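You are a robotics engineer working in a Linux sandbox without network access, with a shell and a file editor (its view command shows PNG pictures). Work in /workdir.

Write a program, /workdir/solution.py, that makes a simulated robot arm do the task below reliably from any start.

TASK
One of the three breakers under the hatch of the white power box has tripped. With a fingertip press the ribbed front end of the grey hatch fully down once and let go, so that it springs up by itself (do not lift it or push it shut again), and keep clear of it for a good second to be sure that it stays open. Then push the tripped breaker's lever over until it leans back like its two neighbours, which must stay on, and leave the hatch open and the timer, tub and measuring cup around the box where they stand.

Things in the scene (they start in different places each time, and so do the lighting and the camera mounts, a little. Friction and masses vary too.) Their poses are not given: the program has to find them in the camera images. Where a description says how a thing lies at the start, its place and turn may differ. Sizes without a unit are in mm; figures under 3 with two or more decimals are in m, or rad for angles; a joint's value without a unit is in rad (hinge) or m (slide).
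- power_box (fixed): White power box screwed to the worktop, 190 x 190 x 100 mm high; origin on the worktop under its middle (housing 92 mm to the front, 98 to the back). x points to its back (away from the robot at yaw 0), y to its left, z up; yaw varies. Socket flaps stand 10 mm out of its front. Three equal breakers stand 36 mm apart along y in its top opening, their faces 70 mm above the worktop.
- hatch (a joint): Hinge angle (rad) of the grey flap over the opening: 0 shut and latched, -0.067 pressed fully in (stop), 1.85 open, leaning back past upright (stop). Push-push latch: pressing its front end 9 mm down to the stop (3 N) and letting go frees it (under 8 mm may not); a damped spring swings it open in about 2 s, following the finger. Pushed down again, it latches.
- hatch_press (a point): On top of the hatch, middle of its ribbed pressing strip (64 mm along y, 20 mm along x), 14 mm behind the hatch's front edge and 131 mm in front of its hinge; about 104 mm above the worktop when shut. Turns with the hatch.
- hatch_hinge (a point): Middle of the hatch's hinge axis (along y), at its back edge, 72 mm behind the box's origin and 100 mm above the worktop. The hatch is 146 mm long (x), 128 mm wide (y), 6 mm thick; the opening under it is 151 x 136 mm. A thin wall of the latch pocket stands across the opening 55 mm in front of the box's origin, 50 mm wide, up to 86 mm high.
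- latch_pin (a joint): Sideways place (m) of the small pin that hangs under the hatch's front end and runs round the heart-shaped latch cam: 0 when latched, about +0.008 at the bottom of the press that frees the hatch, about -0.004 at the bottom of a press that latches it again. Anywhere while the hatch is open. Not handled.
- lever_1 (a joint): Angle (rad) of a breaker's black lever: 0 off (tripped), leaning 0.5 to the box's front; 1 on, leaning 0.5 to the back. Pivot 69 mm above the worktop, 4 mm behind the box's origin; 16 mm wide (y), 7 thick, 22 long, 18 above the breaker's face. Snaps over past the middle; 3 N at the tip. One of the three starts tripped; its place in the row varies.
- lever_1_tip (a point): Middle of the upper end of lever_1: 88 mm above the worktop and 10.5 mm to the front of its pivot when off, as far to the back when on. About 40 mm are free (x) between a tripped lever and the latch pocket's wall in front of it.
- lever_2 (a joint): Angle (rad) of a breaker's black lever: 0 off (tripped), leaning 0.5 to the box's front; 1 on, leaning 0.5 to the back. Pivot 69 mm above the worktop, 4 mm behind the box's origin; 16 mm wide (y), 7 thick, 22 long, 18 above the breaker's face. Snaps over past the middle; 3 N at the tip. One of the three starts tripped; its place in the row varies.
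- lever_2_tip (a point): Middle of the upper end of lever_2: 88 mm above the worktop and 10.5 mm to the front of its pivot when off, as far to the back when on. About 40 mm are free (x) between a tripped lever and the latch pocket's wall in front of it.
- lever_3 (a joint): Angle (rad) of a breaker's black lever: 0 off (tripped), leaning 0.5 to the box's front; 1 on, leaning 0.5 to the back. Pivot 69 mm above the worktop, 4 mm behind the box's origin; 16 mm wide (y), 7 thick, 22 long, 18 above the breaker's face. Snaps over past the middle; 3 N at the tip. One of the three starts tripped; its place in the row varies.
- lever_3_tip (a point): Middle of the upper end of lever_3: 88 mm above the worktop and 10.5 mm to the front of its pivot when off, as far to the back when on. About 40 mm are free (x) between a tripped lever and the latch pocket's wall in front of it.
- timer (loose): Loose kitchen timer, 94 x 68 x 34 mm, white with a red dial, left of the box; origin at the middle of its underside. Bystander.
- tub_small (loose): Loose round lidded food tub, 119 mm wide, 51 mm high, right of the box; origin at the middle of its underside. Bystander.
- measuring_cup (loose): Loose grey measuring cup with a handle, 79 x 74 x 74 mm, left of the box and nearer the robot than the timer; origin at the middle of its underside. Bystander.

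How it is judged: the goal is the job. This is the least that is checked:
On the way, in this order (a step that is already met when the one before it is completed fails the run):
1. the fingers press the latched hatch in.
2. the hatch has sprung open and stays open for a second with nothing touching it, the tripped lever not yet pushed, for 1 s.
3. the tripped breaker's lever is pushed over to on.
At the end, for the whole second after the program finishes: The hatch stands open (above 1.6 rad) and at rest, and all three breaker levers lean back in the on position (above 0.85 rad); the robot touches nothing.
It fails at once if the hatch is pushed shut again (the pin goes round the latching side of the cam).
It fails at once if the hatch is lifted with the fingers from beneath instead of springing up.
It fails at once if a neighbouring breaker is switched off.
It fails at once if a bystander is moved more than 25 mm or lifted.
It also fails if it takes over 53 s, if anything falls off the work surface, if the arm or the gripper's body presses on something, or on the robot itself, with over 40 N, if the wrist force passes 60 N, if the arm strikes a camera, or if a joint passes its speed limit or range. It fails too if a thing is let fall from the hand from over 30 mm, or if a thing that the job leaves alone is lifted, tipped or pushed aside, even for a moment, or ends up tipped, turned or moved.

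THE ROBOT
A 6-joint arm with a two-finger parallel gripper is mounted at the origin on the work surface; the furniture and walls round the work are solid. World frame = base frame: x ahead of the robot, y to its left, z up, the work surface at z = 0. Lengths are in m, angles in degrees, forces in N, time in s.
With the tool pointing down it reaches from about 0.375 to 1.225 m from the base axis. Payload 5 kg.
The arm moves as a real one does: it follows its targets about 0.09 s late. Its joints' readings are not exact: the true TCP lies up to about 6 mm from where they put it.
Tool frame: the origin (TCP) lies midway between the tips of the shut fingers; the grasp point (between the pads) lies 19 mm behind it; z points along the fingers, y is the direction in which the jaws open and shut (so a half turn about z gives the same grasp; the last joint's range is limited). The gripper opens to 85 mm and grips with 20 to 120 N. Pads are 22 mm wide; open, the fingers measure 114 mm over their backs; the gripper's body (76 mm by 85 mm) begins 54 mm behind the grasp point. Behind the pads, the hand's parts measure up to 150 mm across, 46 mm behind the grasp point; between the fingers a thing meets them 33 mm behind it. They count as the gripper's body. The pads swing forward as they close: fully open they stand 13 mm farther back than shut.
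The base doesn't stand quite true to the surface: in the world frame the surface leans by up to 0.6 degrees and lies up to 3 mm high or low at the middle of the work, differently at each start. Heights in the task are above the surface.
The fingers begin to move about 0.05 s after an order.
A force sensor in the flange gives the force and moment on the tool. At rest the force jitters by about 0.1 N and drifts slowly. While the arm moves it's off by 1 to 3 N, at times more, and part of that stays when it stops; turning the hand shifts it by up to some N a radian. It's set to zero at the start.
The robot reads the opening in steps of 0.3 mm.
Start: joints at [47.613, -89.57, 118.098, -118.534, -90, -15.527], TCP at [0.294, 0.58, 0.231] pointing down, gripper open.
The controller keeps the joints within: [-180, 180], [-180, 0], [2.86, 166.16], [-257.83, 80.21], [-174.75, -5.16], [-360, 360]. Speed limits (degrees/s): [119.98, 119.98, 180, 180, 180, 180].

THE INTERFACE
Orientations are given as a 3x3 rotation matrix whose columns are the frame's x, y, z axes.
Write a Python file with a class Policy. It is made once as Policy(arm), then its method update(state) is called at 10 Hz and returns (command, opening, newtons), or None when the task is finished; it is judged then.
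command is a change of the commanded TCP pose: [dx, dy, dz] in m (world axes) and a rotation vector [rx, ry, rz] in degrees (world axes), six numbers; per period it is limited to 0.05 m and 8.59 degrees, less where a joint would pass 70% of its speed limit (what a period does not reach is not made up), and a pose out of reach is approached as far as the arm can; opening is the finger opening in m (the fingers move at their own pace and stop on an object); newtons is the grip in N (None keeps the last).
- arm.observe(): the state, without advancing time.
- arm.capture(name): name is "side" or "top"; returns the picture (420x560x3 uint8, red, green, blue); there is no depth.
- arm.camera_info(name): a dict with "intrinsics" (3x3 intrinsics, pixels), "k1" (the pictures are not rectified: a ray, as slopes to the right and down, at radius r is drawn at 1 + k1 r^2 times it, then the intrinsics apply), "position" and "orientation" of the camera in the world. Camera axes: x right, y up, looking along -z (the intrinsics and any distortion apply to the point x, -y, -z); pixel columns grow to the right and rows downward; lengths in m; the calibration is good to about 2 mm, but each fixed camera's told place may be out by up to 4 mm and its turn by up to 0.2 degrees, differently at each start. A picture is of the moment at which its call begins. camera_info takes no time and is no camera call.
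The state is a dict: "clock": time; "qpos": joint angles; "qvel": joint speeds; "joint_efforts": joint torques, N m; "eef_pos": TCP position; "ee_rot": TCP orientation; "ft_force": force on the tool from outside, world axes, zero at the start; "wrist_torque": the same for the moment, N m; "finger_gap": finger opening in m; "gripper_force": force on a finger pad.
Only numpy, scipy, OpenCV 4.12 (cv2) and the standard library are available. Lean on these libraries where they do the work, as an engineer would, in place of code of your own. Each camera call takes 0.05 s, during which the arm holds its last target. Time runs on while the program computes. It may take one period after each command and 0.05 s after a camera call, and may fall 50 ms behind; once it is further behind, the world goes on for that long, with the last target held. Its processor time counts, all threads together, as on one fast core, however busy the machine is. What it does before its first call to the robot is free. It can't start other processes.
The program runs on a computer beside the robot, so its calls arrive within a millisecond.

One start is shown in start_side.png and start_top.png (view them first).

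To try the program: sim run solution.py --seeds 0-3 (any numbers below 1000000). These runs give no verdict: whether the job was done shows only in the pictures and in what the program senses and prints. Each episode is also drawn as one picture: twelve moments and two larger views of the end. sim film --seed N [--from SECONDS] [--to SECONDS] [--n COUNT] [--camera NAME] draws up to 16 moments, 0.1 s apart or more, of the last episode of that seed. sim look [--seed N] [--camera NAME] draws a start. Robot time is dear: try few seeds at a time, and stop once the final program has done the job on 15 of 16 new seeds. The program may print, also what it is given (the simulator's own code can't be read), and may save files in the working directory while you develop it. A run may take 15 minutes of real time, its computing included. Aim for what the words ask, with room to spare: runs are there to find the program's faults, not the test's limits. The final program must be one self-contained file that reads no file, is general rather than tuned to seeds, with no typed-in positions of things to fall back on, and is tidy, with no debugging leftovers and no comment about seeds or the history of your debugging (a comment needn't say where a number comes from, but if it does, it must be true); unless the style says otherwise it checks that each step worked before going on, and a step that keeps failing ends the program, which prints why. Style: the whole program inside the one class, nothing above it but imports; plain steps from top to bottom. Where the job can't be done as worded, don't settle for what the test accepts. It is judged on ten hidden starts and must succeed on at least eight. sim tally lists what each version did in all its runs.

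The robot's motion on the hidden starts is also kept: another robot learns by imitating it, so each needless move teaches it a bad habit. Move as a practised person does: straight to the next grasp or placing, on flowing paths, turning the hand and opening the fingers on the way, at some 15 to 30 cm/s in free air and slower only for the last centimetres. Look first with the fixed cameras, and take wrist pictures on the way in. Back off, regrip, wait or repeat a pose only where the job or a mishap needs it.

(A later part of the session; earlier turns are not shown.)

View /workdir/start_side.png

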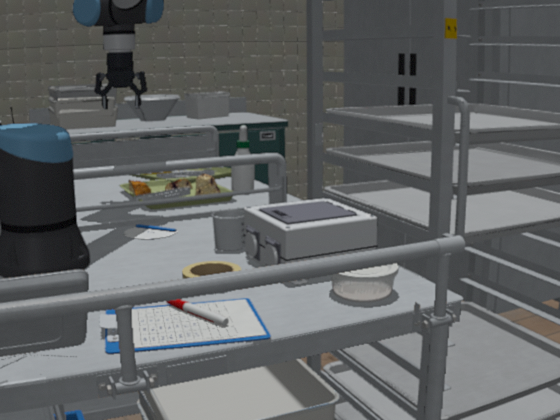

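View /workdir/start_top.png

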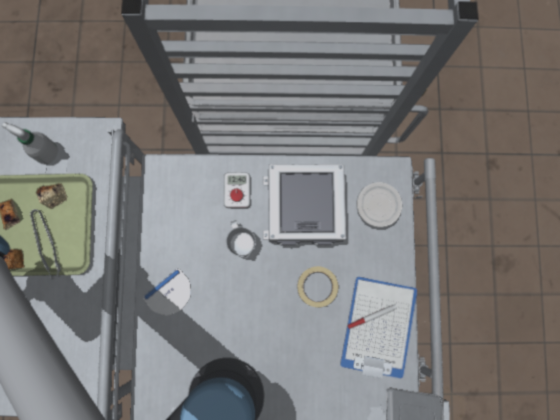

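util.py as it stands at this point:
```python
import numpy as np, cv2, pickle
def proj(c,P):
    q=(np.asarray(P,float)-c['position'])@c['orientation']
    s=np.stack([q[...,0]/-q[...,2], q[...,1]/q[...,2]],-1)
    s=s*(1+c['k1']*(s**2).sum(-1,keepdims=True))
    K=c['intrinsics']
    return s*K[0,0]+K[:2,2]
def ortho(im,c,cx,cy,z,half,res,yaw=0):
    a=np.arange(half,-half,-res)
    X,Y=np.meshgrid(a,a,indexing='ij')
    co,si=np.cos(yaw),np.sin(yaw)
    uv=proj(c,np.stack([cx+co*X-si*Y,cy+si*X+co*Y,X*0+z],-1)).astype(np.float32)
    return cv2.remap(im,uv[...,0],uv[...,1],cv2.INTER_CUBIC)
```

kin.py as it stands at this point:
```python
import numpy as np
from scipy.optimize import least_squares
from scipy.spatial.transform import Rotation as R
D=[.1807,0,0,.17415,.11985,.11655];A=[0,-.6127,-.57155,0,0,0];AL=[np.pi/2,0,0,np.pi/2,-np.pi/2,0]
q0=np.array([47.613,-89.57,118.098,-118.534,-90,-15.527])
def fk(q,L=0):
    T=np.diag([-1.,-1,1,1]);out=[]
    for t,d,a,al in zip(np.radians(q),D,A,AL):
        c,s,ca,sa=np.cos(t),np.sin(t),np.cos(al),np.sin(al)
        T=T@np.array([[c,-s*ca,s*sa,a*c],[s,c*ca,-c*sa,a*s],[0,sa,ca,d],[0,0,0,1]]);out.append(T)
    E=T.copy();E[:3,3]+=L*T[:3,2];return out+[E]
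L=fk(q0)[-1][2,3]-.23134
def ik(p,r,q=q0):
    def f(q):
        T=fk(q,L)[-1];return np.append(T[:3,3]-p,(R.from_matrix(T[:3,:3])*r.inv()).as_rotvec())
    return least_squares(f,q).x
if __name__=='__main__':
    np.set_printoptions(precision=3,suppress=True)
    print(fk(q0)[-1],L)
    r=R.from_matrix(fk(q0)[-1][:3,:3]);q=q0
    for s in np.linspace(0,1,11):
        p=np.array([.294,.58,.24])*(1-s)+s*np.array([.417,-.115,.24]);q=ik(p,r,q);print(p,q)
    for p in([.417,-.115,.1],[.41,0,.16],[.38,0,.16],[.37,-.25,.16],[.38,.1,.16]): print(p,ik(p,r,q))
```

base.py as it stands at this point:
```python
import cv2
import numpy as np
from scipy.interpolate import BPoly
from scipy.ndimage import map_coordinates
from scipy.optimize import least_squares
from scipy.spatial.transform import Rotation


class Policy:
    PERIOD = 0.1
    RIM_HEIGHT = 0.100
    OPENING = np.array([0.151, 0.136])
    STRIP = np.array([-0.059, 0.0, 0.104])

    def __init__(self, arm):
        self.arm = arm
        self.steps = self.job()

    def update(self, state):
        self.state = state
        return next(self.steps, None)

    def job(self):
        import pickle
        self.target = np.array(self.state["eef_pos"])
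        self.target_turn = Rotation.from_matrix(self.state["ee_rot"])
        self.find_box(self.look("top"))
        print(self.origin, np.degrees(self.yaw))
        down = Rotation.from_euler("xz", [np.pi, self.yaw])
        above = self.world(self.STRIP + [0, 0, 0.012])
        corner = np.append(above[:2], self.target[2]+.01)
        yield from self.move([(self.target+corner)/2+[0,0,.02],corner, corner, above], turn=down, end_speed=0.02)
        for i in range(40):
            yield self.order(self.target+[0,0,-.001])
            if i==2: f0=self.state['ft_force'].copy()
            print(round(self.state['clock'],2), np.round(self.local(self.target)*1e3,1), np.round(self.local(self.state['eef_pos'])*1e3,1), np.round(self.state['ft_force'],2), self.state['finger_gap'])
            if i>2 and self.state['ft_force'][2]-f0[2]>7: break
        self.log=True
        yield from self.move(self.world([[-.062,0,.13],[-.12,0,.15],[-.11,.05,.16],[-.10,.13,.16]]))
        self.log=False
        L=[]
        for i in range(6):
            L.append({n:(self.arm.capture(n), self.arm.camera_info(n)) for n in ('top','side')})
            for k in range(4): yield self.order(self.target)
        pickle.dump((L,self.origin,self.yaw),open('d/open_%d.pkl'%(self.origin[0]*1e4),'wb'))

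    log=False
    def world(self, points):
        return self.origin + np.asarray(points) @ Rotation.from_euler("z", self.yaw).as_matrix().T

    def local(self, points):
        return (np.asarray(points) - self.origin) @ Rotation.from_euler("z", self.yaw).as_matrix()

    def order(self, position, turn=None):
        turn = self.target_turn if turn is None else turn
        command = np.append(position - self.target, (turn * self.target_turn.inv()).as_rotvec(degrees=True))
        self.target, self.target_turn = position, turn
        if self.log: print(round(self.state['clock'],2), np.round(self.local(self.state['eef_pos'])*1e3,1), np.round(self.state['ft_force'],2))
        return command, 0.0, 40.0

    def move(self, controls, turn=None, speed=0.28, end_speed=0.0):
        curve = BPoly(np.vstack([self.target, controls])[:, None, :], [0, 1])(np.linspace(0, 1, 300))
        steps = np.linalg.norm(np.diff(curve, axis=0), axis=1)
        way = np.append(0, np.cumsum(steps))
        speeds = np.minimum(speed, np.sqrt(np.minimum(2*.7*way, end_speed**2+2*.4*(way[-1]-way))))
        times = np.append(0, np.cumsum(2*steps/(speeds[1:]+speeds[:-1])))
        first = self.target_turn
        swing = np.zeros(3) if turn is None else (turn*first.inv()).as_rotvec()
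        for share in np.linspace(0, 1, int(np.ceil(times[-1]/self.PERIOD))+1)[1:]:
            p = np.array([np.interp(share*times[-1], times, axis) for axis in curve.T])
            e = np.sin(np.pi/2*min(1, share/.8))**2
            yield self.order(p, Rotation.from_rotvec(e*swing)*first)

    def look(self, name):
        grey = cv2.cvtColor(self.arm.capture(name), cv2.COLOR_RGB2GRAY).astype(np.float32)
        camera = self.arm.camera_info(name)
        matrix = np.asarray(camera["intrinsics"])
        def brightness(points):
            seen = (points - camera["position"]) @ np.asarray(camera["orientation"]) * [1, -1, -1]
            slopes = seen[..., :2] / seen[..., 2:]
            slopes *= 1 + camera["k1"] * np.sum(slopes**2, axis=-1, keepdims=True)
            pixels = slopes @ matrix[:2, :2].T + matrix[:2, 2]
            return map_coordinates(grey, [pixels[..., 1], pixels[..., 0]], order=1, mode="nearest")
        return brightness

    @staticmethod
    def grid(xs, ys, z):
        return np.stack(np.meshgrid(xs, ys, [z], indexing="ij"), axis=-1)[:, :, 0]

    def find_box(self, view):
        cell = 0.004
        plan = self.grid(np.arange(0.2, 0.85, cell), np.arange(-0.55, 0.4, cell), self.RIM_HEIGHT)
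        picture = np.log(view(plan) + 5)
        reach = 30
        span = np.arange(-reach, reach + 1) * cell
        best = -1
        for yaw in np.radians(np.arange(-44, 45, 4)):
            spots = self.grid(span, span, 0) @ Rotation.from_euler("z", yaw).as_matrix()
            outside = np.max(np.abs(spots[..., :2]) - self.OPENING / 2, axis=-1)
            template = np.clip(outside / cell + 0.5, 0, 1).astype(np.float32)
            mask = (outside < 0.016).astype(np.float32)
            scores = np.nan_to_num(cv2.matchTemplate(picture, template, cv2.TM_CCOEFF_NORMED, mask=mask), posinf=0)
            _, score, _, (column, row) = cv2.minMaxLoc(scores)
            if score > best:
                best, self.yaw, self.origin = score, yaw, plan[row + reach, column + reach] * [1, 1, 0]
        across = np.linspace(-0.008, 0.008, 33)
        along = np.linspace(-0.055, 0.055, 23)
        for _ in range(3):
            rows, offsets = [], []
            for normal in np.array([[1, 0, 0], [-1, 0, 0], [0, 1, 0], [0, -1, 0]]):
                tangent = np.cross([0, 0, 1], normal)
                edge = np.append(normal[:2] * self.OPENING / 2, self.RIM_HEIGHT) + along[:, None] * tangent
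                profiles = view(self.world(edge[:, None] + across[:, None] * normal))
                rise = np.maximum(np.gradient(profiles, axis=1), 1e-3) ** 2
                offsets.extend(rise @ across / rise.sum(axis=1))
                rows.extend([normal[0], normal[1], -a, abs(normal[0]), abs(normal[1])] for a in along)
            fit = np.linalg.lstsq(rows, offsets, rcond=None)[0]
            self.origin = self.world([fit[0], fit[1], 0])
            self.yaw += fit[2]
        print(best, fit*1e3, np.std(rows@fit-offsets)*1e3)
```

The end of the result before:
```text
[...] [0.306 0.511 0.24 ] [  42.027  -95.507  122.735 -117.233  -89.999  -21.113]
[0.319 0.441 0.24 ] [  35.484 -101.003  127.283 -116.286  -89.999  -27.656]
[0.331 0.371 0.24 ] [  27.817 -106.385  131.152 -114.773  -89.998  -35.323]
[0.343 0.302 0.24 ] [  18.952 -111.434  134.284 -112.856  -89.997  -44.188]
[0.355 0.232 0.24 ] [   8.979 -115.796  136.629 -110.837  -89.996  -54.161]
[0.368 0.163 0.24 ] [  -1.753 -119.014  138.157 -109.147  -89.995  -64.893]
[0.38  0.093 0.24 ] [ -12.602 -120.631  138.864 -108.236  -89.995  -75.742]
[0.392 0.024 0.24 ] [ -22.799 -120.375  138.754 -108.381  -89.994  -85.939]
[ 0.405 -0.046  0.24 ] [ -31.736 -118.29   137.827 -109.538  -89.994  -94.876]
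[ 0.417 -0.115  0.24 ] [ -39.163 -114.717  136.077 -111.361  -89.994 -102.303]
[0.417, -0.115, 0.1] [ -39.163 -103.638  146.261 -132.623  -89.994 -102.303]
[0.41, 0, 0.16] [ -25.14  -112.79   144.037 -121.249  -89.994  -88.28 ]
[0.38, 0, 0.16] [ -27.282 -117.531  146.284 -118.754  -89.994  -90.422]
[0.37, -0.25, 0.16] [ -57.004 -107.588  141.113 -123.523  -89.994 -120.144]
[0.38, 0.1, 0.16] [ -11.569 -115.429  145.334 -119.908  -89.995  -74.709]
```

```bash
cd /workdir; cat > t2.py <<'E'
from util import *
from kin import *
from base import Policy
class Ar:
    def __init__(s,d): s.d=d
    def capture(s,n): return s.d[n][0]
    def camera_info(s,n): return s.d[n][1]
np.set_printoptions(precision=3,suppress=True)
r=R.from_matrix(fk(q0)[-1][:3,:3])
for i in range(2):
    d=pickle.load(open(f'd/start{i}.pkl','rb'));p=Policy(Ar(d))
    for k in range(21):
        p.update(d['st'])
        if k>14: print(round(.17+.09+.1*(k+1),2),p.target,ik(p.target,r))
O=[]
for i in (0,2,5):
    d=pickle.load(open(f'd/start{i}.pkl','rb'))
    O.append(ortho(*d['top'],.3,.1,.135,.5,.0016))
cv2.imwrite('o.png',np.hstack(O)[...,::-1])
d=pickle.load(open(f'd/start5.pkl','rb'))
cv2.imwrite('o2.png',cv2.resize(d['side'][0],None,fx=2.8,fy=2.8,interpolation=cv2.INTER_CUBIC)[...,::-1])
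E
python3 t2.py; sim film --seed 0 --from 1.7 --to 2.02 --n 4 --camera top
```

View /workdir/o.png

View /workdir/o2.png

View /workdir/pics/film_10_1.png

```text
0.9478511214256287 [-0.002  0.001  0.001  0.95  -0.006] 0.13906207994368758
[ 0.474 -0.129  0.   ] -14.000095042686059
1.86 [0.36  0.207 0.244] [   5.032 -117.362  136.952 -109.594  -89.996  -58.108]
1.96 [0.365 0.18  0.244] [   0.872 -118.561  137.528 -108.971  -89.996  -62.268]
2.06 [0.37  0.153 0.244] [  -3.333 -119.527  138.001 -108.478  -89.995  -66.473]
2.16 [0.374 0.126 0.243] [  -7.539 -120.235  138.372 -108.141  -89.995  -70.679]
2.26 [0.379 0.099 0.242] [ -11.701 -120.665  138.648 -107.986  -89.995  -74.841]
2.36 [0.384 0.073 0.241] [ -15.77  -120.799  138.833 -108.036  -89.995  -78.91 ]
0.9456074833869934 [-0.    -0.     0.003  0.663 -0.138] 0.18585072152190532
[ 0.501 -0.006  0.   ] 12.851792655594224
1.86 [0.389 0.2   0.243] [   3.8   -114.261  135.476 -111.22   -89.996  -59.34 ]
1.96 [0.395 0.173 0.242] [  -0.136 -114.975  135.943 -110.972  -89.996  -63.276]
2.06 [0.402 0.146 0.241] [  -4.052 -115.434  136.32  -110.889  -89.995  -67.192]
2.16 [0.409 0.119 0.239] [  -7.909 -115.616  136.619 -111.006  -89.995  -71.049]
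2.26 [0.416 0.092 0.236] [ -11.665 -115.502  136.86  -111.361  -89.995  -74.805]
2.36 [0.422 0.065 0.232] [ -15.278 -115.066  137.08  -112.017  -89.995  -78.418]
picture: /workdir/pics/part_0_0.png
```

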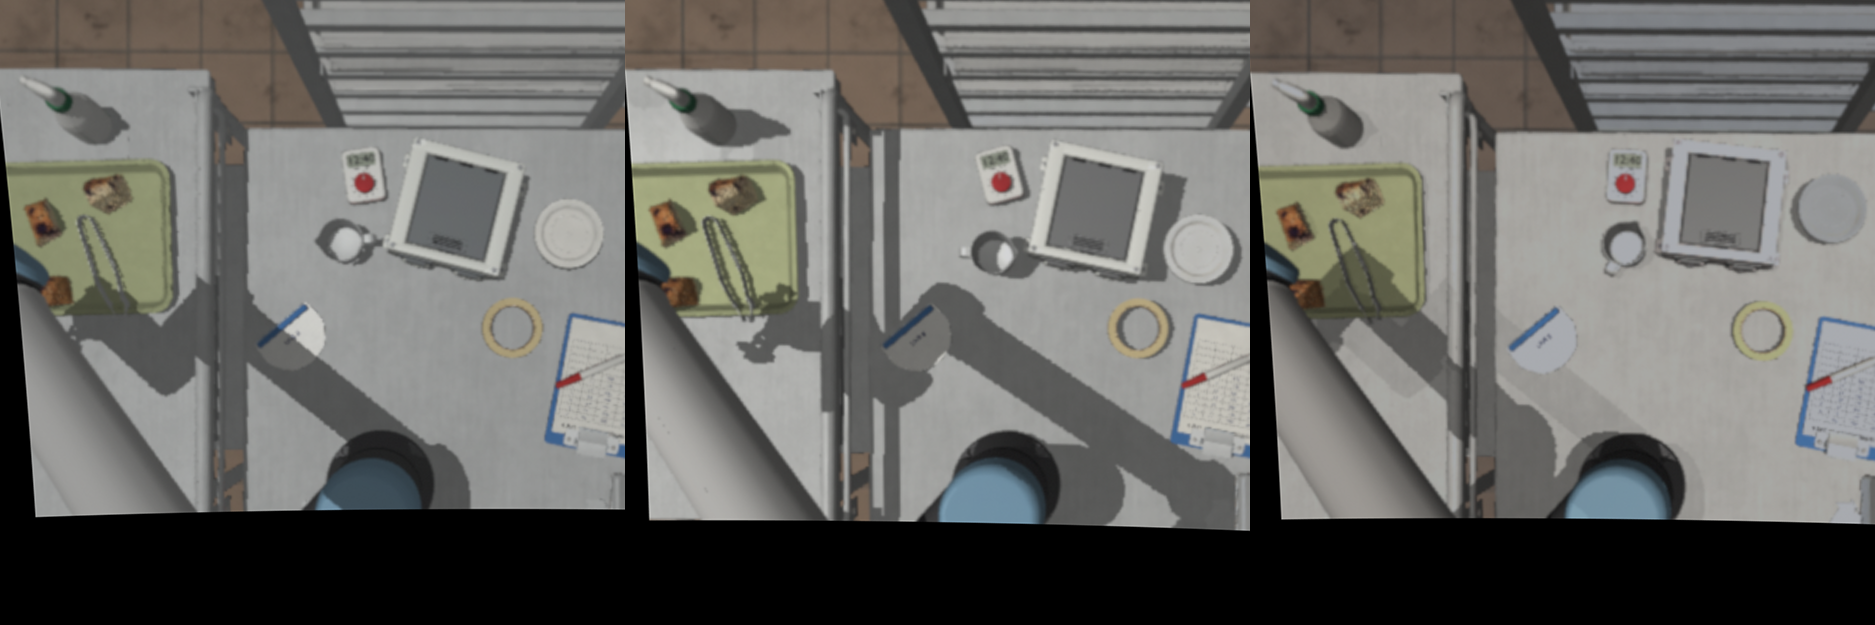

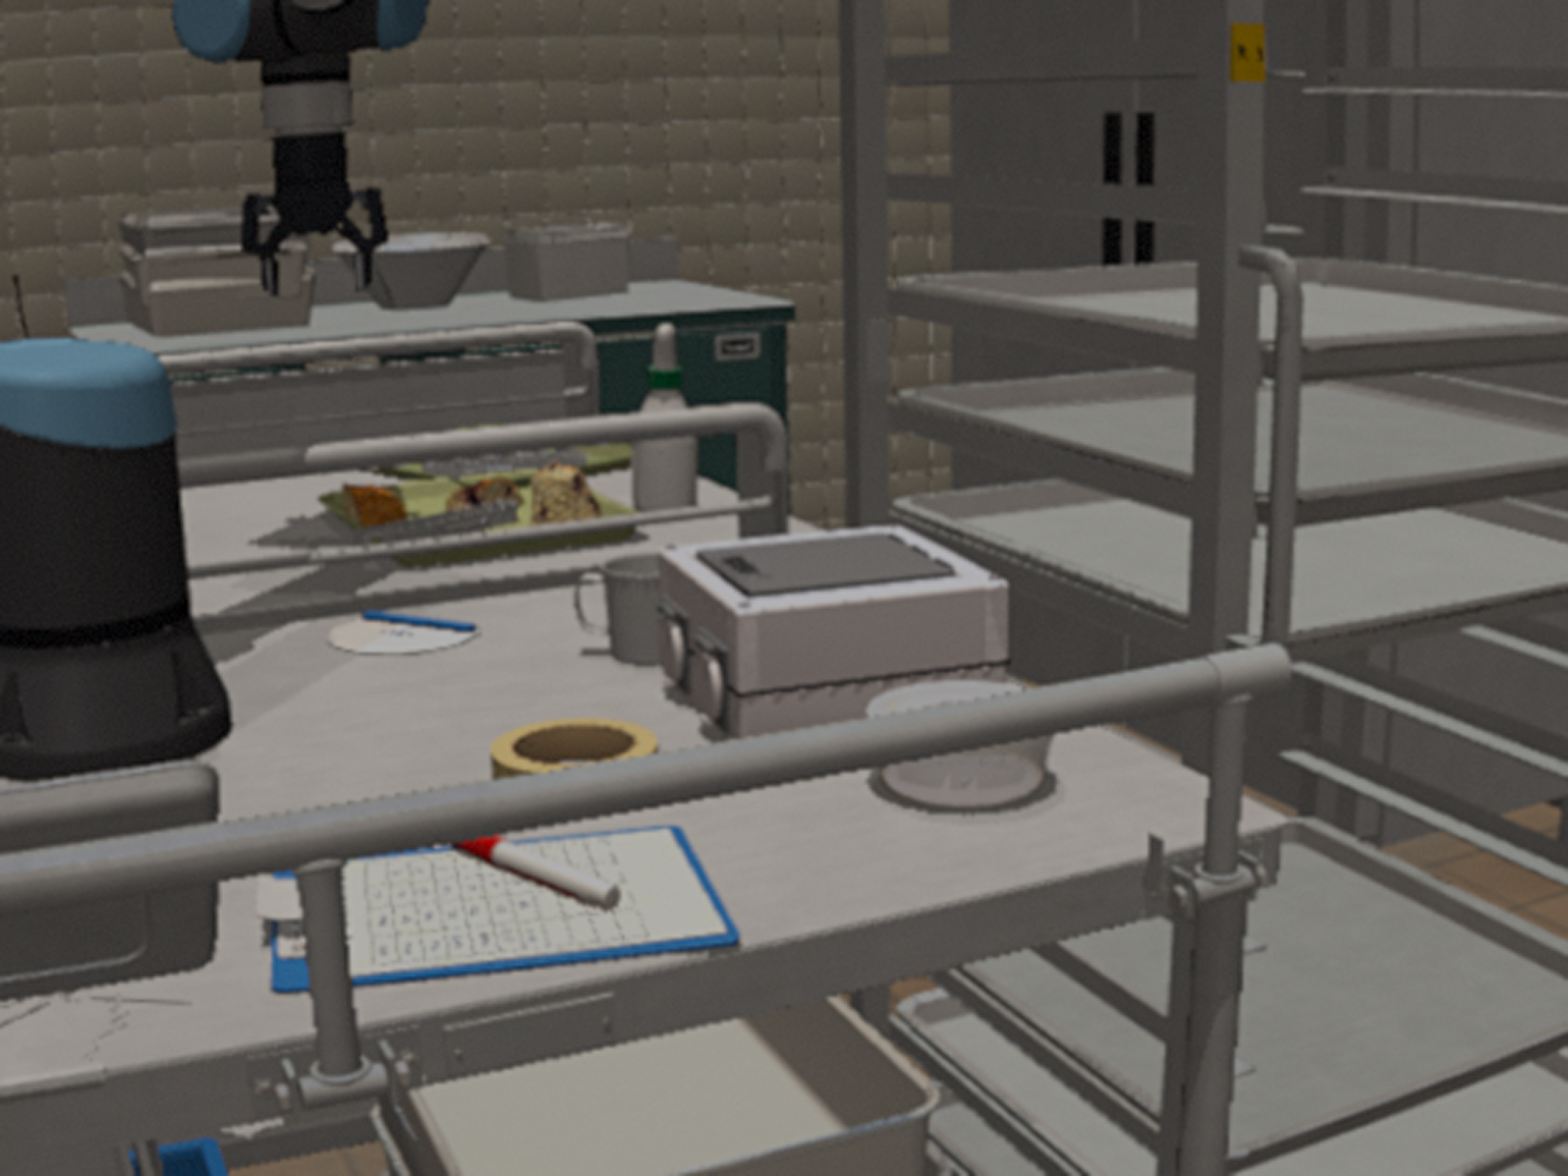

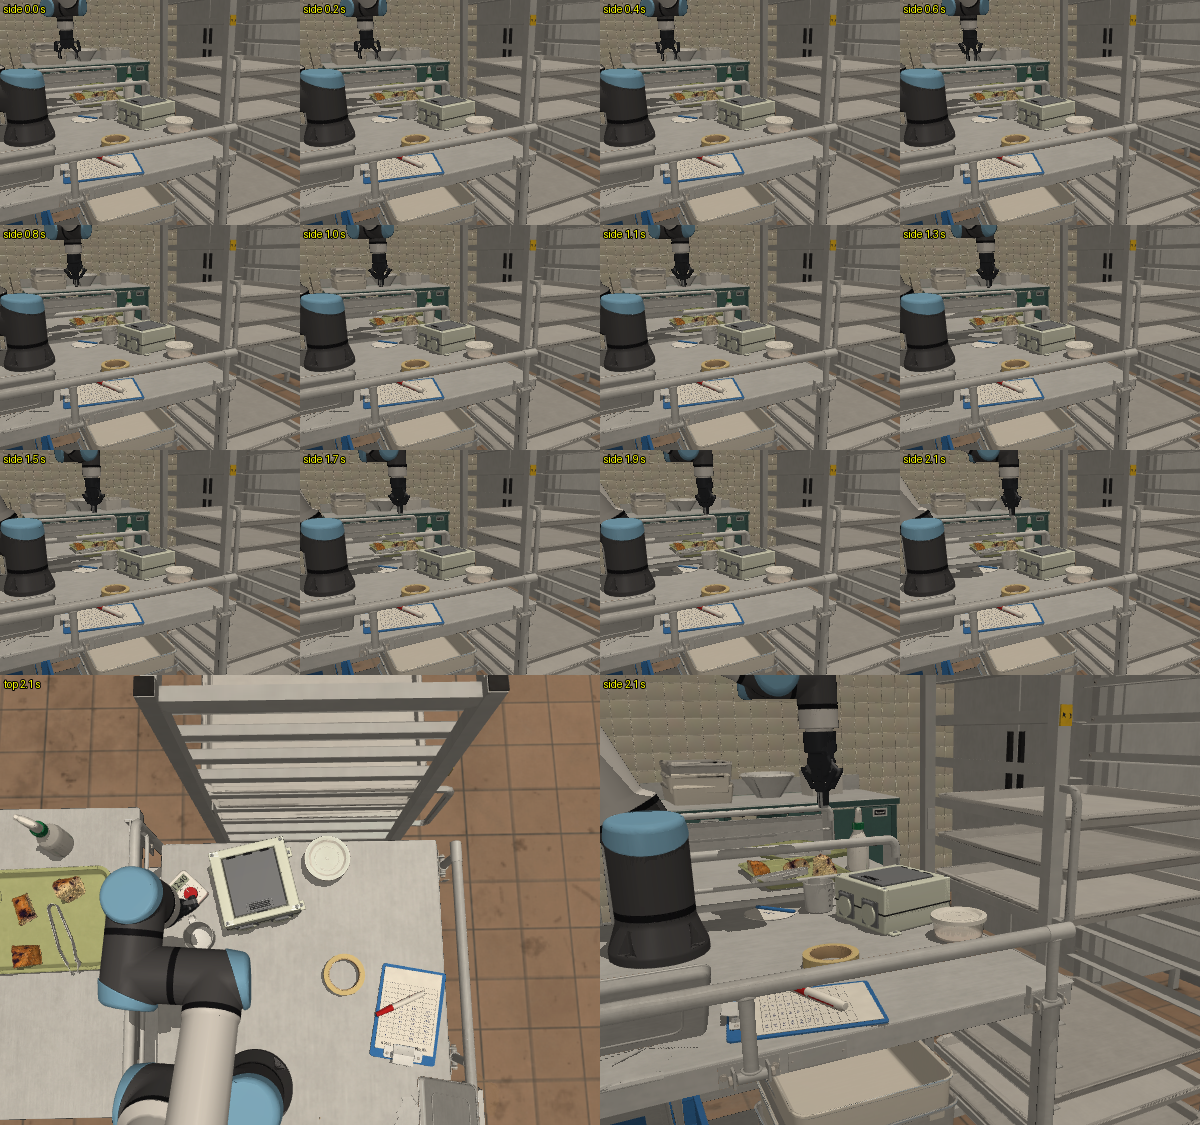

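```bash
cd /workdir; python3 - <<'E'
s=open('base.py').read()
s=s.replace("""        yield from self.move([(self.target+corner)/2+[0,0,.02],corner, corner, above], turn=down, end_speed=0.02)
""","""        for o in self.move([[.52,.42,.24],[.58,.15,.19],above+[0.02,0.03,.06], above+[0,0,.05], above], turn=down, speed=.2,end_speed=0.02):
            print(np.round(self.state['eef_pos'],3),np.round(self.state['qpos'][:3],1),np.round(self.state['joint_efforts'][:3],1))
            yield o
""").replace("[[-.062,0,.13],[-.12,0,.15],[-.11,.05,.16],[-.10,.13,.16]]","[[-.062,0,.13],[-.11,0,.14],[-.10,-.05,.14],[-.08,-.13,.14]]")
open('base.py','w').write(s)
E
sim run base.py --seeds 0
```

```text
seed 0: stopped at 2.98 s: the arm or the gripper's body pressed on something with over 40 N (arm upper on cart_b_c3) (2.98 s, 0.13 s of it while the program computed)
  peaks (forces smoothed over 0.04 s; joint_speed as a share of its limit): {'wrist_N': 1.15, 'joint_speed': 0.19}
  printed:
    0.9478511214256287 [-1.91253073e-03  6.94736345e-04  5.18017897e-04  9.50339492e-01
     -6.22466617e-03] 0.13906207994368758
    [ 0.47435294 -0.12921552  0.        ] -14.000095042686059
    [0.294 0.58  0.231] [ 47.6 -89.6 118.1] [ -0.  -42.1 -41.5]
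    [0.295 0.579 0.231] [ 47.5 -89.6 118.1] [ -2.7 -42.2 -41.5]
    [0.299 0.576 0.232] [ 47.  -89.7 118.2] [ -4.  -42.1 -41.5]
    [0.308 0.569 0.232] [ 46.  -89.9 118.3] [ -4.9 -41.9 -41.4]
    [0.322 0.558 0.232] [ 44.4 -90.1 118.6] [ -1.6 -41.3 -41.3]
    [0.337 0.546 0.232] [ 42.6 -90.5 118.9] [  0.7 -40.7 -41.4]
    [0.351 0.532 0.232] [ 40.8 -90.8 119.2] [  0.9 -40.1 -41.4]
    [0.365 0.518 0.232] [ 38.9 -91.1 119.6] [  1.  -39.5 -41.4]
    [0.379 0.504 0.231] [ 37.  -91.5 120. ] [  0.9 -38.8 -41.3]
    [0.391 0.489 0.231] [ 35.2 -91.9 120.5] [  0.9 -38.2 -41.4]
    [0.404 0.473 0.23 ] [ 33.3 -92.3 120.9] [  1.  -37.5 -41.3]
    [0.415 0.457 0.229] [ 31.4 -92.7 121.4] [  1.  -36.8 -41.3]
    [0.426 0.44  0.228] [ 29.4 -93.1 122. ] [  1.  -36.  -41.3]
    [0.436 0.423 0.226] [ 27.5 -93.5 122.5] [  0.9 -35.2 -41.3]
    [0.445 0.405 0.225] [ 25.5 -94.  123.1] [  1.  -34.4 -41.2]
    [0.453 0.388 0.223] [ 23.6 -94.5 123.7] [  1.  -33.4 -41.2]
    [0.461 0.369 0.221] [ 21.6 -95.  124.4] [  0.9 -32.5 -41.1]
    [0.468 0.351 0.22 ] [ 19.6 -95.5 125. ] [  1.  -31.6 -41.1]
    [0.474 0.332 0.218] [ 17.5 -96.  125.7] [  1.  -30.6 -41.1]
    [0.479 0.313 0.216] [ 15.5 -96.6 126.4] [  0.9 -29.6 -41. ]
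    [0.484 0.294 0.214] [ 13.4 -97.1 127.1] [  1.  -28.6 -41.1]
    [0.487 0.275 0.212] [ 11.3 -97.7 127.9] [  0.9 -27.5 -40.9]
    [0.49  0.255 0.209] [  9.1 -98.3 128.6] [  1.  -26.4 -40.9]
    [0.493 0.235 0.207] [  7.  -98.9 129.3] [  1.  -25.3 -40.9]
    [0.494 0.216 0.205] [  4.8 -99.5 130.1] [  1.  -24.2 -40.8]
    [0.495 0.196 0.203] [   2.5 -100.1  130.8] [  1.  -23.1 -40.8]
    [0.495 0.176 0.2  ] [   0.3 -100.7  131.6] [  1.  -21.9 -40.8]
    [0.495 0.157 0.198] [  -2.  -101.4  132.3] [  0.9 -20.8 -40.8]
seed 0 drawn, picture: /workdir/pics/film_11_0.png
1 run
```

```bash
cd /workdir; (sed '/^if __name__/,$d' kin.py; cat <<'E'
class Policy:
    def __init__(s,arm): s.arm=arm; s.g=s.job()
    def update(s,st): s.st=st; return next(s.g,None)
    def step(s,q):
        a,b=fk(s.q,L)[-1],fk(q,L)[-1]; s.q=q
        return np.append(b[:3,3]-a[:3,3],R.from_matrix(b[:3,:3]@a[:3,:3].T).as_rotvec(degrees=True)),0,40
    def go(s,q,n):
        a=s.q
        for u in np.linspace(0,1,n+1)[1:]: yield s.step(a+(q-a)*np.sin(u*np.pi/2)**2)
    def cfg(s,q1,q2,z):
        h=z+L+.11655; e=.1807-.6127*np.sin(np.radians(q2))
        q3=np.degrees(np.arcsin((e-h)/.57155))-q2
        return np.array([q1,q2,q3,-90-q2-q3,-90,-15.5])
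    def job(s):
        s.q=np.array(s.st['qpos'])
        for i,(q2,z) in enumerate(((-120,.22),(-102,.2),(-93,.14))):
            yield from s.go(s.cfg(3,q2,z),30 if i==0 else 15)
            print('probe',fk(s.q,L)[-1][:3,3]);H=[]
            for k in range(190):
                yield s.step(s.q-[.15,0,0,0,0,0])
                t=np.array(s.st['joint_efforts'][:3]);H.append(t)
                if k%8==0: print(np.round(s.st['qpos'][:3],2),np.round(t,2))
                if k>8 and np.abs(t-np.mean(H[4:8],0)).max()>1.2:
                    print('HIT',np.round(s.st['qpos'][:3],2),np.round(np.array(H[-5:])-np.mean(H[4:8],0),2).tolist(),s.st['ft_force']);break
            yield from s.go(s.cfg(3,q2,z),10)
E
) > probe2.py; sim run probe2.py --seeds 0; sim film --seed 0 --n 4 --camera top
```

```text
seed 0: ran (23.1 s)
  peaks (forces smoothed over 0.04 s; joint_speed as a share of its limit): {'wrist_N': 0.63, 'joint_speed': 0.19}
  printed:
    probe [0.33848781 0.19212839 0.22      ]
    [   2.94 -119.95  140.69] [ 3.000e-02  5.730e+00 -4.442e+01]
    [   1.74 -119.96  140.69] [  0.07   4.94 -44.  ]
    [   0.54 -119.96  140.69] [  0.1    4.89 -44.04]
    [  -0.66 -119.96  140.69] [  0.08   4.89 -44.03]
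    HIT [  -1.11 -119.96  140.69] [[-0.0, 0.04, 0.03], [-0.0, 0.01, -0.02], [-0.17, -0.01, -0.03], [-0.82, -0.11, 0.01], [-1.87, -0.28, -0.04]] [ 3.23442975 -1.88190872 -0.3024433 ]
    probe [0.47465404 0.19926456 0.2       ]
    [   2.92 -102.    132.59] [ -0.81 -22.29 -40.65]
    [   1.75 -101.98  132.58] [-2.000e-02 -2.023e+01 -4.091e+01]
    [   0.55 -101.98  132.58] [-3.000e-02 -2.022e+01 -4.087e+01]
    [  -0.65 -101.98  132.58] [-4.000e-02 -2.020e+01 -4.089e+01]
    [  -1.85 -101.98  132.58] [-3.000e-02 -2.021e+01 -4.089e+01]
    [  -3.05 -101.98  132.58] [ -0.08 -20.2  -40.92]
    HIT [  -3.65 -101.97  132.58] [[-0.04, 0.04, -0.04], [-0.24, -0.04, 0.01], [-0.56, -0.05, -0.03], [-1.01, -0.11, 0.01], [-1.62, -0.22, -0.02]] [ 3.51836268 -1.71726507 -0.05990274]
    probe [0.51903259 0.20159034 0.14      ]
    [  2.93 -92.99 132.49] [ -1.16 -32.51 -37.35]
    [  1.75 -92.98 132.48] [ -0.12 -31.57 -37.15]
    [  0.55 -92.98 132.48] [ -0.12 -31.53 -37.14]
    [ -0.65 -92.98 132.48] [ -0.11 -31.52 -37.16]
    [ -1.85 -92.98 132.48] [ -0.11 -31.53 -37.11]
    [ -3.05 -92.98 132.48] [ -0.13 -31.53 -37.17]
    [ -4.25 -92.98 132.48] [ -0.18 -31.53 -37.18]
    HIT [ -5.15 -92.98 132.48] [[-0.25, -0.01, -0.01], [-0.48, -0.07, 0.0], [-0.71, -0.11, 0.01], [-0.97, -0.18, -0.04], [-1.24, -0.25, -0.02]] [ 3.3048047  -2.50729375  0.05776776]
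seed 0 drawn, picture: /workdir/pics/film_12_0.png
1 run
picture: /workdir/pics/part_1_0.png
```

```bash
cd /workdir; cat > t3.py <<'E'
from util import *
d=pickle.load(open('d/start1.pkl','rb'))
a=cv2.resize(d['top'][0][280:,40:280],None,fx=5,fy=5,interpolation=cv2.INTER_CUBIC)
d=pickle.load(open('d/start5.pkl','rb'));O=[]
for n in('top','side'):
    im=cv2.resize(d[n][0],None,fx=2,fy=2)
    def dot(p,c): cv2.circle(im,tuple((2*proj(d[n][1],p)+.5).round().astype(int).tolist()),2,c,-1)
    for z in np.arange(0,.8,.05):
        dot([.65,.085,z],(255,0,0));dot([.65,-.35,z],(255,0,0))
    for x in np.arange(0,.66,.05): dot([x,.275,.135],(0,255,0))
    O.append(im[:,:960])
o=np.hstack(O);a=np.pad(a,((0,0),(0,720),(0,0)))
cv2.imwrite('o.png',np.vstack([o,a])[...,::-1])
E
python3 t3.py
```

View /workdir/o.png

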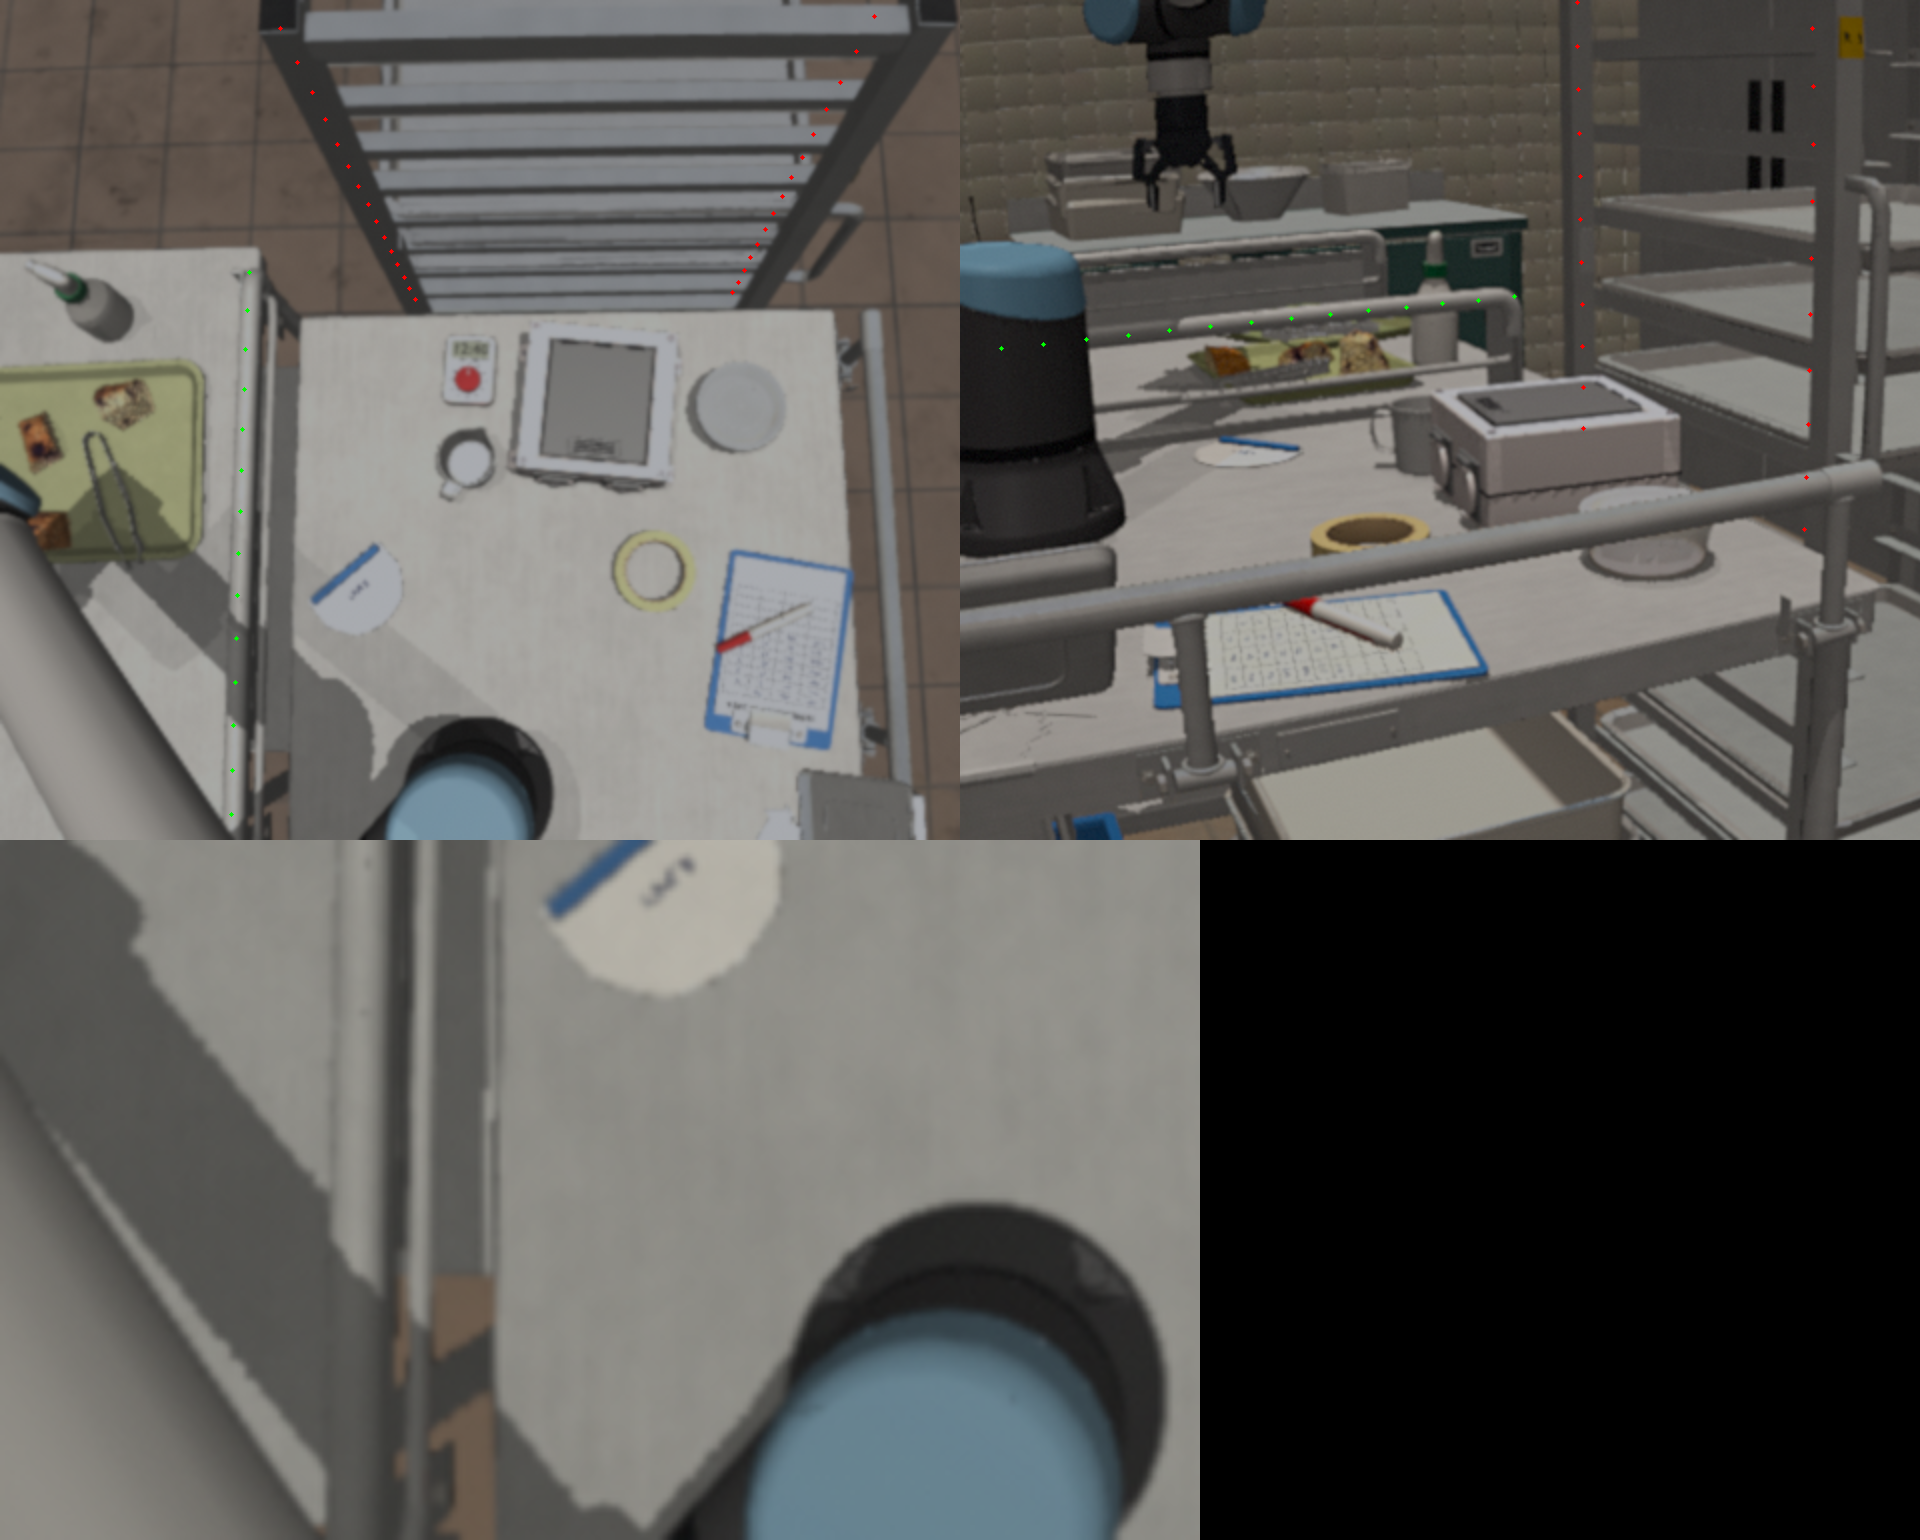

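```bash
cd /workdir; python3 - <<'E'
s=open('probe2.py').read()
s=s[:s.index('    def cfg')]+'''    def cfg(s,q1,q2):
        rho=.41 if q2>-100 else .6127*np.cos(np.radians(q2))+.51
        q3=np.degrees(np.arccos((rho-.6127*np.cos(np.radians(q2)))/.57155))-q2
        return np.array([q1,q2,q3,-90-q2-q3,-12,-15.5])
    def sweep(s,end):
        H=[];d=np.sign(end-s.q[0])*.25;k=0
        while (end-s.q[0])*d>0:
            yield s.step(s.q+[d,0,0,0,0,0]);k+=1
            t=np.array(s.st['joint_efforts'][:2]);H.append(t)
            if k>4 and abs(t[0]-H[3][0])>.7:
                print('HIT',np.round(s.st['qpos'][:2],2),np.round(np.array(H[-6:])-H[3],2).T.tolist());return False
        print('PASS',s.q[:2].round(1),np.round(np.array(H)[3::2,0]-H[3][0],1).tolist());return True
    def job(s):
        s.q=np.array(s.st['qpos'])
        yield from s.go(s.cfg(25,-102),20)
        yield from s.go(s.cfg(0,-102),15)
        for q2 in (-89,-85,-80,-76):
            yield from s.go(s.cfg(-1,q2),12)
            if (yield from s.sweep(-20)): break
            yield from s.go(s.cfg(-1,q2),6)
        else: return
        for q2 in (-93,-102,-120):
            yield from s.go(s.cfg(-24,q2),12)
            yield from s.sweep(0)
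            yield from s.go(s.cfg(-24,q2),8)
'''
open('probe3.py','w').write(s)
import probe3 as p
for q2 in(-102,-89,-76):
  for q1 in (0,-20): print([T[:3,3].round(3).tolist() for T in p.fk(p.Policy(0).cfg(q1,q2),p.L)[3:]])
E
```

```text
[[0.383, 0.174, 0.522], [0.502, 0.174, 0.522], [0.502, 0.288, 0.498], [0.502, 0.457, 0.462]]
[[0.419, 0.033, 0.522], [0.532, -0.008, 0.522], [0.571, 0.099, 0.498], [0.628, 0.258, 0.462]]
[[0.41, 0.174, 0.384], [0.53, 0.174, 0.384], [0.53, 0.288, 0.36], [0.53, 0.457, 0.324]]
[[0.445, 0.023, 0.384], [0.557, -0.018, 0.384], [0.596, 0.09, 0.36], [0.654, 0.248, 0.324]]
[[0.41, 0.174, 0.267], [0.53, 0.174, 0.267], [0.53, 0.288, 0.243], [0.53, 0.457, 0.207]]
[[0.445, 0.023, 0.267], [0.557, -0.018, 0.267], [0.596, 0.09, 0.243], [0.654, 0.248, 0.207]]
```

```bash
cd /workdir; sed -i 's/-90-q2-q3,-12/-170-q2-q3,-12/' probe3.py; python3 - <<'E' && sim run probe3.py --seeds 0
import probe3 as p
for q2 in(-102,-89,-76):
  P=[T[:3,3].round(3).tolist() for T in p.fk(p.Policy(0).cfg(-24,q2),p.L)[3:]];print(P);assert P[2][0]<.56 and P[2][2]>.3
E
```

```text
[[0.42, 0.003, 0.522], [0.439, -0.005, 0.64], [0.508, 0.089, 0.636], [0.608, 0.229, 0.63]]
[[0.445, -0.008, 0.384], [0.464, -0.016, 0.502], [0.533, 0.078, 0.498], [0.633, 0.218, 0.492]]
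[[0.445, -0.008, 0.267], [0.464, -0.016, 0.385], [0.533, 0.078, 0.381], [0.633, 0.218, 0.375]]
seed 0: ran (33.3 s)
  peaks (forces smoothed over 0.04 s; joint_speed as a share of its limit): {'wrist_N': 1.1, 'joint_speed': 0.34}
  printed:
    HIT [ -6.94 -88.95] [[-0.04, -0.04, -0.11, -0.28, -0.56, -0.9], [0.03, 0.07, 0.03, -0.01, -0.07, -0.16]]
    PASS [-20. -85.] [0.0, -0.0, 0.0, -0.0, -0.0, -0.0, -0.0, -0.0, -0.0, -0.0, -0.0, -0.1, -0.1, -0.0, -0.0, -0.1, -0.1, -0.0, -0.1, -0.0, -0.0, -0.0, -0.0, 0.0, -0.1, -0.0, -0.0, -0.1, -0.1, -0.0, -0.0, -0.1, -0.0, -0.1, -0.1, -0.1, -0.1]
    HIT [-14.09 -92.96] [[0.03, 0.04, 0.06, 0.24, 0.59, 1.06], [-0.07, -0.06, -0.04, -0.03, -0.0, 0.02]]
    HIT [ -16.1  -101.99] [[0.04, 0.02, -0.0, 0.05, 0.34, 1.38], [-0.05, -0.07, -0.06, -0.03, -0.01, 0.06]]
    HIT [ -19.22 -120.06] [[0.01, 0.03, 0.06, 0.02, 0.47, 3.02], [0.0, -0.0, 0.03, -0.0, 0.07, 0.31]]
seed 0 drawn, picture: /workdir/pics/film_13_0.png
1 run
```

```bash
cd /workdir; python3 - <<'E'
s=open('probe3.py').read()
s=s[:s.index('    def job')].replace("np.round(np.array(H)[3::2,0]-H[3][0],1).tolist()","np.abs(np.array(H)[3:,0]-H[3][0]).max().round(2),'tau',H[-1].round(2)")+'''    def job(s):
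        s.q=np.array(s.st['qpos']);print('tau0',s.st['joint_efforts'][:2])
        yield from s.go(s.cfg(20,-93),20)
        for q2 in (-93,-99,-105,-115):
            yield from s.go(s.cfg(20,q2),10)
            if (yield from s.sweep(4)): break
            yield from s.go(s.cfg(20,q2),5)
        else: return
        yield from s.go(s.cfg(0,q2),5)
        for q2 in (-89,-85,-81,-76):
            yield from s.go(s.cfg(-1,q2),8)
            if (yield from s.sweep(-14)): break
            yield from s.go(s.cfg(-1,q2),6)
'''
open('probe4.py','w').write(s)
E
sim run probe4.py --seeds 2-3;sim run probe4.py --seeds 7
```

```text
seed 2: ran (17.2 s)
  peaks (forces smoothed over 0.04 s; joint_speed as a share of its limit): {'wrist_N': 0.77, 'joint_speed': 0.39}
  printed:
    tau0 [  0.07715394 -42.29428123]
    PASS [  4. -93.] 0.1 tau [ 2.000e-02 -2.876e+01]
    PASS [-14. -89.] 0.08 tau [ -0.11 -32.2 ]
seed 3: ran (17.2 s)
  peaks (forces smoothed over 0.04 s; joint_speed as a share of its limit): {'wrist_N': 0.77, 'joint_speed': 0.39}
  printed:
    tau0 [  0.5121363  -42.50963483]
    PASS [  4. -93.] 0.11 tau [  0.43 -29.31]
    PASS [-14. -89.] 0.12 tau [  0.31 -32.88]
seed 2 drawn, picture: /workdir/pics/film_15_2.png
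seed 3 drawn, picture: /workdir/pics/film_15_3.png
2 run
seed 7: ran (17.2 s)
  peaks (forces smoothed over 0.04 s; joint_speed as a share of its limit): {'wrist_N': 0.77, 'joint_speed': 0.39}
  printed:
    tau0 [  0.22576161 -42.50235539]
    PASS [  4. -93.] 0.13 tau [  0.09 -28.96]
    PASS [-14. -89.] 0.12 tau [ -0.07 -32.38]
seed 7 drawn, picture: /workdir/pics/film_16_7.png
1 run
```

```bash
cd /workdir; python3 - <<'E'
s=open('probe3.py').read()
s=s[:s.index('    def sweep')]+'''    def job(s):
        s.q=np.array(s.st['qpos']);t0=s.st['joint_efforts'][0];H=[]
        yield from s.go(s.cfg(3.5,-120),18)
        for k in range(70):
            yield s.step(s.q-[.2,0,0,0,0,0]);H.append(s.st['joint_efforts'][0])
            if k>4 and abs(H[-1]-H[3])>.4: break
        print('RES',round(t0,3),round(np.mean(H[3:-2]),3),round(s.st['qpos'][0],2),round(H[-1]-H[3],2))
'''
open('probe5.py','w').write(s)
E
sim run probe5.py --seeds 0-11 | grep -E "RES|stopped" | tee res5.txt
```

```text
    RES -0.025 0.148 -0.74 -0.45
    RES -0.433 -0.201 -2.54 -0.9
    RES 0.077 0.238 -1.54 -1.03
    RES 0.512 0.482 -10.54 -0.07
    RES -0.307 -0.132 -2.34 -0.63
    RES -0.035 0.194 -0.74 -0.79
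    RES -0.393 -0.14 -1.14 -0.46
    RES 0.226 0.351 -0.94 -0.83
    RES -0.183 -0.038 -3.54 -0.66
    RES -0.36 -0.182 -4.34 -0.53
    RES -0.391 -0.101 -0.94 -1.45
    RES 0.207 0.213 -10.55 0.04
```

```bash
cd /workdir; sed -i 's/for q2 in (-93,-99,-105,-115)/for q2 in (-78,-85,-92,-98)/; s/s.cfg(20,-93),20/s.cfg(20,-78),20/; s/(-89,-85,-81,-76)/(-91,-88,-85,-82,-78)/; s/s.cfg(20,/s.cfg(23,/g' probe4.py; sim run probe4.py --seeds 0;  sim run probe4.py --seeds 5-6; sim run probe4.py --seeds 10
```

```text
seed 0: ran (41.9 s)
  peaks (forces smoothed over 0.04 s; joint_speed as a share of its limit): {'wrist_N': 2.59, 'joint_speed': 0.49}
  printed:
    tau0 [-2.50484282e-02 -4.20779586e+01]
    HIT [ 15.32 -77.91] [[0.01, -0.04, -0.01, -0.03, -0.34, -1.9], [0.01, 0.02, 0.02, 0.03, -0.01, -0.12]]
    HIT [ 13.57 -84.94] [[-0.04, -0.04, -0.03, -0.08, -0.31, -0.77], [0.06, 0.07, 0.06, 0.06, 0.03, -0.01]]
    HIT [ 11.57 -91.97] [[-0.08, -0.07, -0.08, -0.2, -0.41, -0.73], [0.08, 0.04, 0.06, 0.04, 0.04, -0.0]]
    PASS [  4. -98.] 0.09 tau [  0.   -24.09]
    HIT [ -5.69 -90.96] [[0.01, 0.01, -0.03, -0.18, -0.43, -0.88], [0.04, 0.01, 0.02, -0.0, -0.06, -0.15]]
    HIT [ -7.94 -87.94] [[0.05, -0.01, -0.18, -0.41, -0.63, -0.9], [0.02, 0.01, -0.03, -0.07, -0.11, -0.19]]
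    PASS [-14. -85.] 0.07 tau [ -0.14 -35.71]
seed 0 drawn, picture: /workdir/pics/film_29_0.png
1 run
seed 5: ran (33.5 s)
  peaks (forces smoothed over 0.04 s; joint_speed as a share of its limit): {'wrist_N': 2.41, 'joint_speed': 0.49}
  printed:
    tau0 [-3.49567483e-02 -4.23379282e+01]
    HIT [ 13.82 -77.92] [[-0.08, -0.11, -0.1, -0.08, -0.22, -0.99], [0.07, 0.08, 0.08, 0.09, 0.05, 0.0]]
    HIT [ 12.32 -84.94] [[-0.06, -0.04, -0.09, -0.31, -0.6, -0.99], [0.11, 0.1, 0.09, 0.08, 0.06, 0.02]]
    PASS [  4. -92.] 0.13 tau [ -0.13 -29.49]
    HIT [ -7.69 -90.96] [[-0.03, -0.06, -0.14, -0.35, -0.57, -0.74], [0.06, 0.05, 0.01, -0.01, -0.06, -0.12]]
    PASS [-14. -88.] 0.06 tau [ -0.23 -32.93]
seed 6: ran (41.5 s)
  peaks (forces smoothed over 0.04 s; joint_speed as a share of its limit): {'wrist_N': 2.54, 'joint_speed': 0.49}
  printed:
    tau0 [ -0.39342772 -41.57896727]
    HIT [ 16.07 -77.92] [[-0.0, 0.03, 0.04, 0.01, -0.08, -1.01], [0.03, 0.03, 0.07, 0.06, 0.01, -0.01]]
    HIT [ 13.57 -84.94] [[-0.01, -0.0, -0.02, -0.15, -0.45, -0.95], [0.05, 0.02, 0.03, 0.05, -0.02, -0.07]]
    HIT [ 11.82 -91.97] [[-0.08, -0.18, -0.29, -0.5, -0.7, -1.01], [0.04, 0.05, 0.06, 0.03, 0.02, -0.01]]
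    PASS [  4. -98.] 0.05 tau [ -0.19 -23.5 ]
    HIT [ -5.94 -90.96] [[0.04, 0.02, -0.05, -0.22, -0.44, -0.73], [0.0, -0.01, -0.03, -0.06, -0.11, -0.17]]
    HIT [ -7.69 -87.95] [[0.01, -0.02, -0.19, -0.41, -0.64, -0.89], [0.02, 0.01, -0.03, -0.05, -0.1, -0.17]]
    PASS [-14. -85.] 0.13 tau [ -0.13 -35.36]
seed 5 drawn, picture: /workdir/pics/film_31_5.png
seed 6 drawn, picture: /workdir/pics/film_31_6.png
2 run
seed 10: ran (40.3 s)
  peaks (forces smoothed over 0.04 s; joint_speed as a share of its limit): {'wrist_N': 2.36, 'joint_speed': 0.49}
  printed:
    tau0 [ -0.39138697 -41.71191397]
    HIT [ 16.32 -77.92] [[0.03, 0.09, 0.06, 0.04, -0.27, -1.72], [0.02, 0.04, 0.04, 0.03, 0.01, -0.05]]
    HIT [ 14.07 -84.94] [[-0.02, -0.04, -0.07, -0.2, -0.5, -1.1], [0.04, 0.07, 0.04, 0.05, 0.01, -0.05]]
    HIT [ 12.57 -91.97] [[0.0, -0.04, -0.16, -0.43, -0.69, -1.05], [0.02, 0.0, 0.03, 0.01, -0.02, -0.02]]
    PASS [  4. -98.] 0.05 tau [ -0.2  -23.54]
    HIT [ -5.44 -90.96] [[0.0, -0.02, -0.12, -0.32, -0.65, -1.1], [-0.01, -0.02, -0.05, -0.08, -0.14, -0.26]]
    HIT [ -6.69 -87.95] [[-0.02, -0.02, -0.06, -0.26, -0.53, -0.91], [-0.0, 0.01, -0.02, -0.04, -0.11, -0.2]]
    PASS [-14. -85.] 0.19 tau [ -0.21 -35.33]
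seed 10 drawn, picture: /workdir/pics/film_32_10.png
1 run
```

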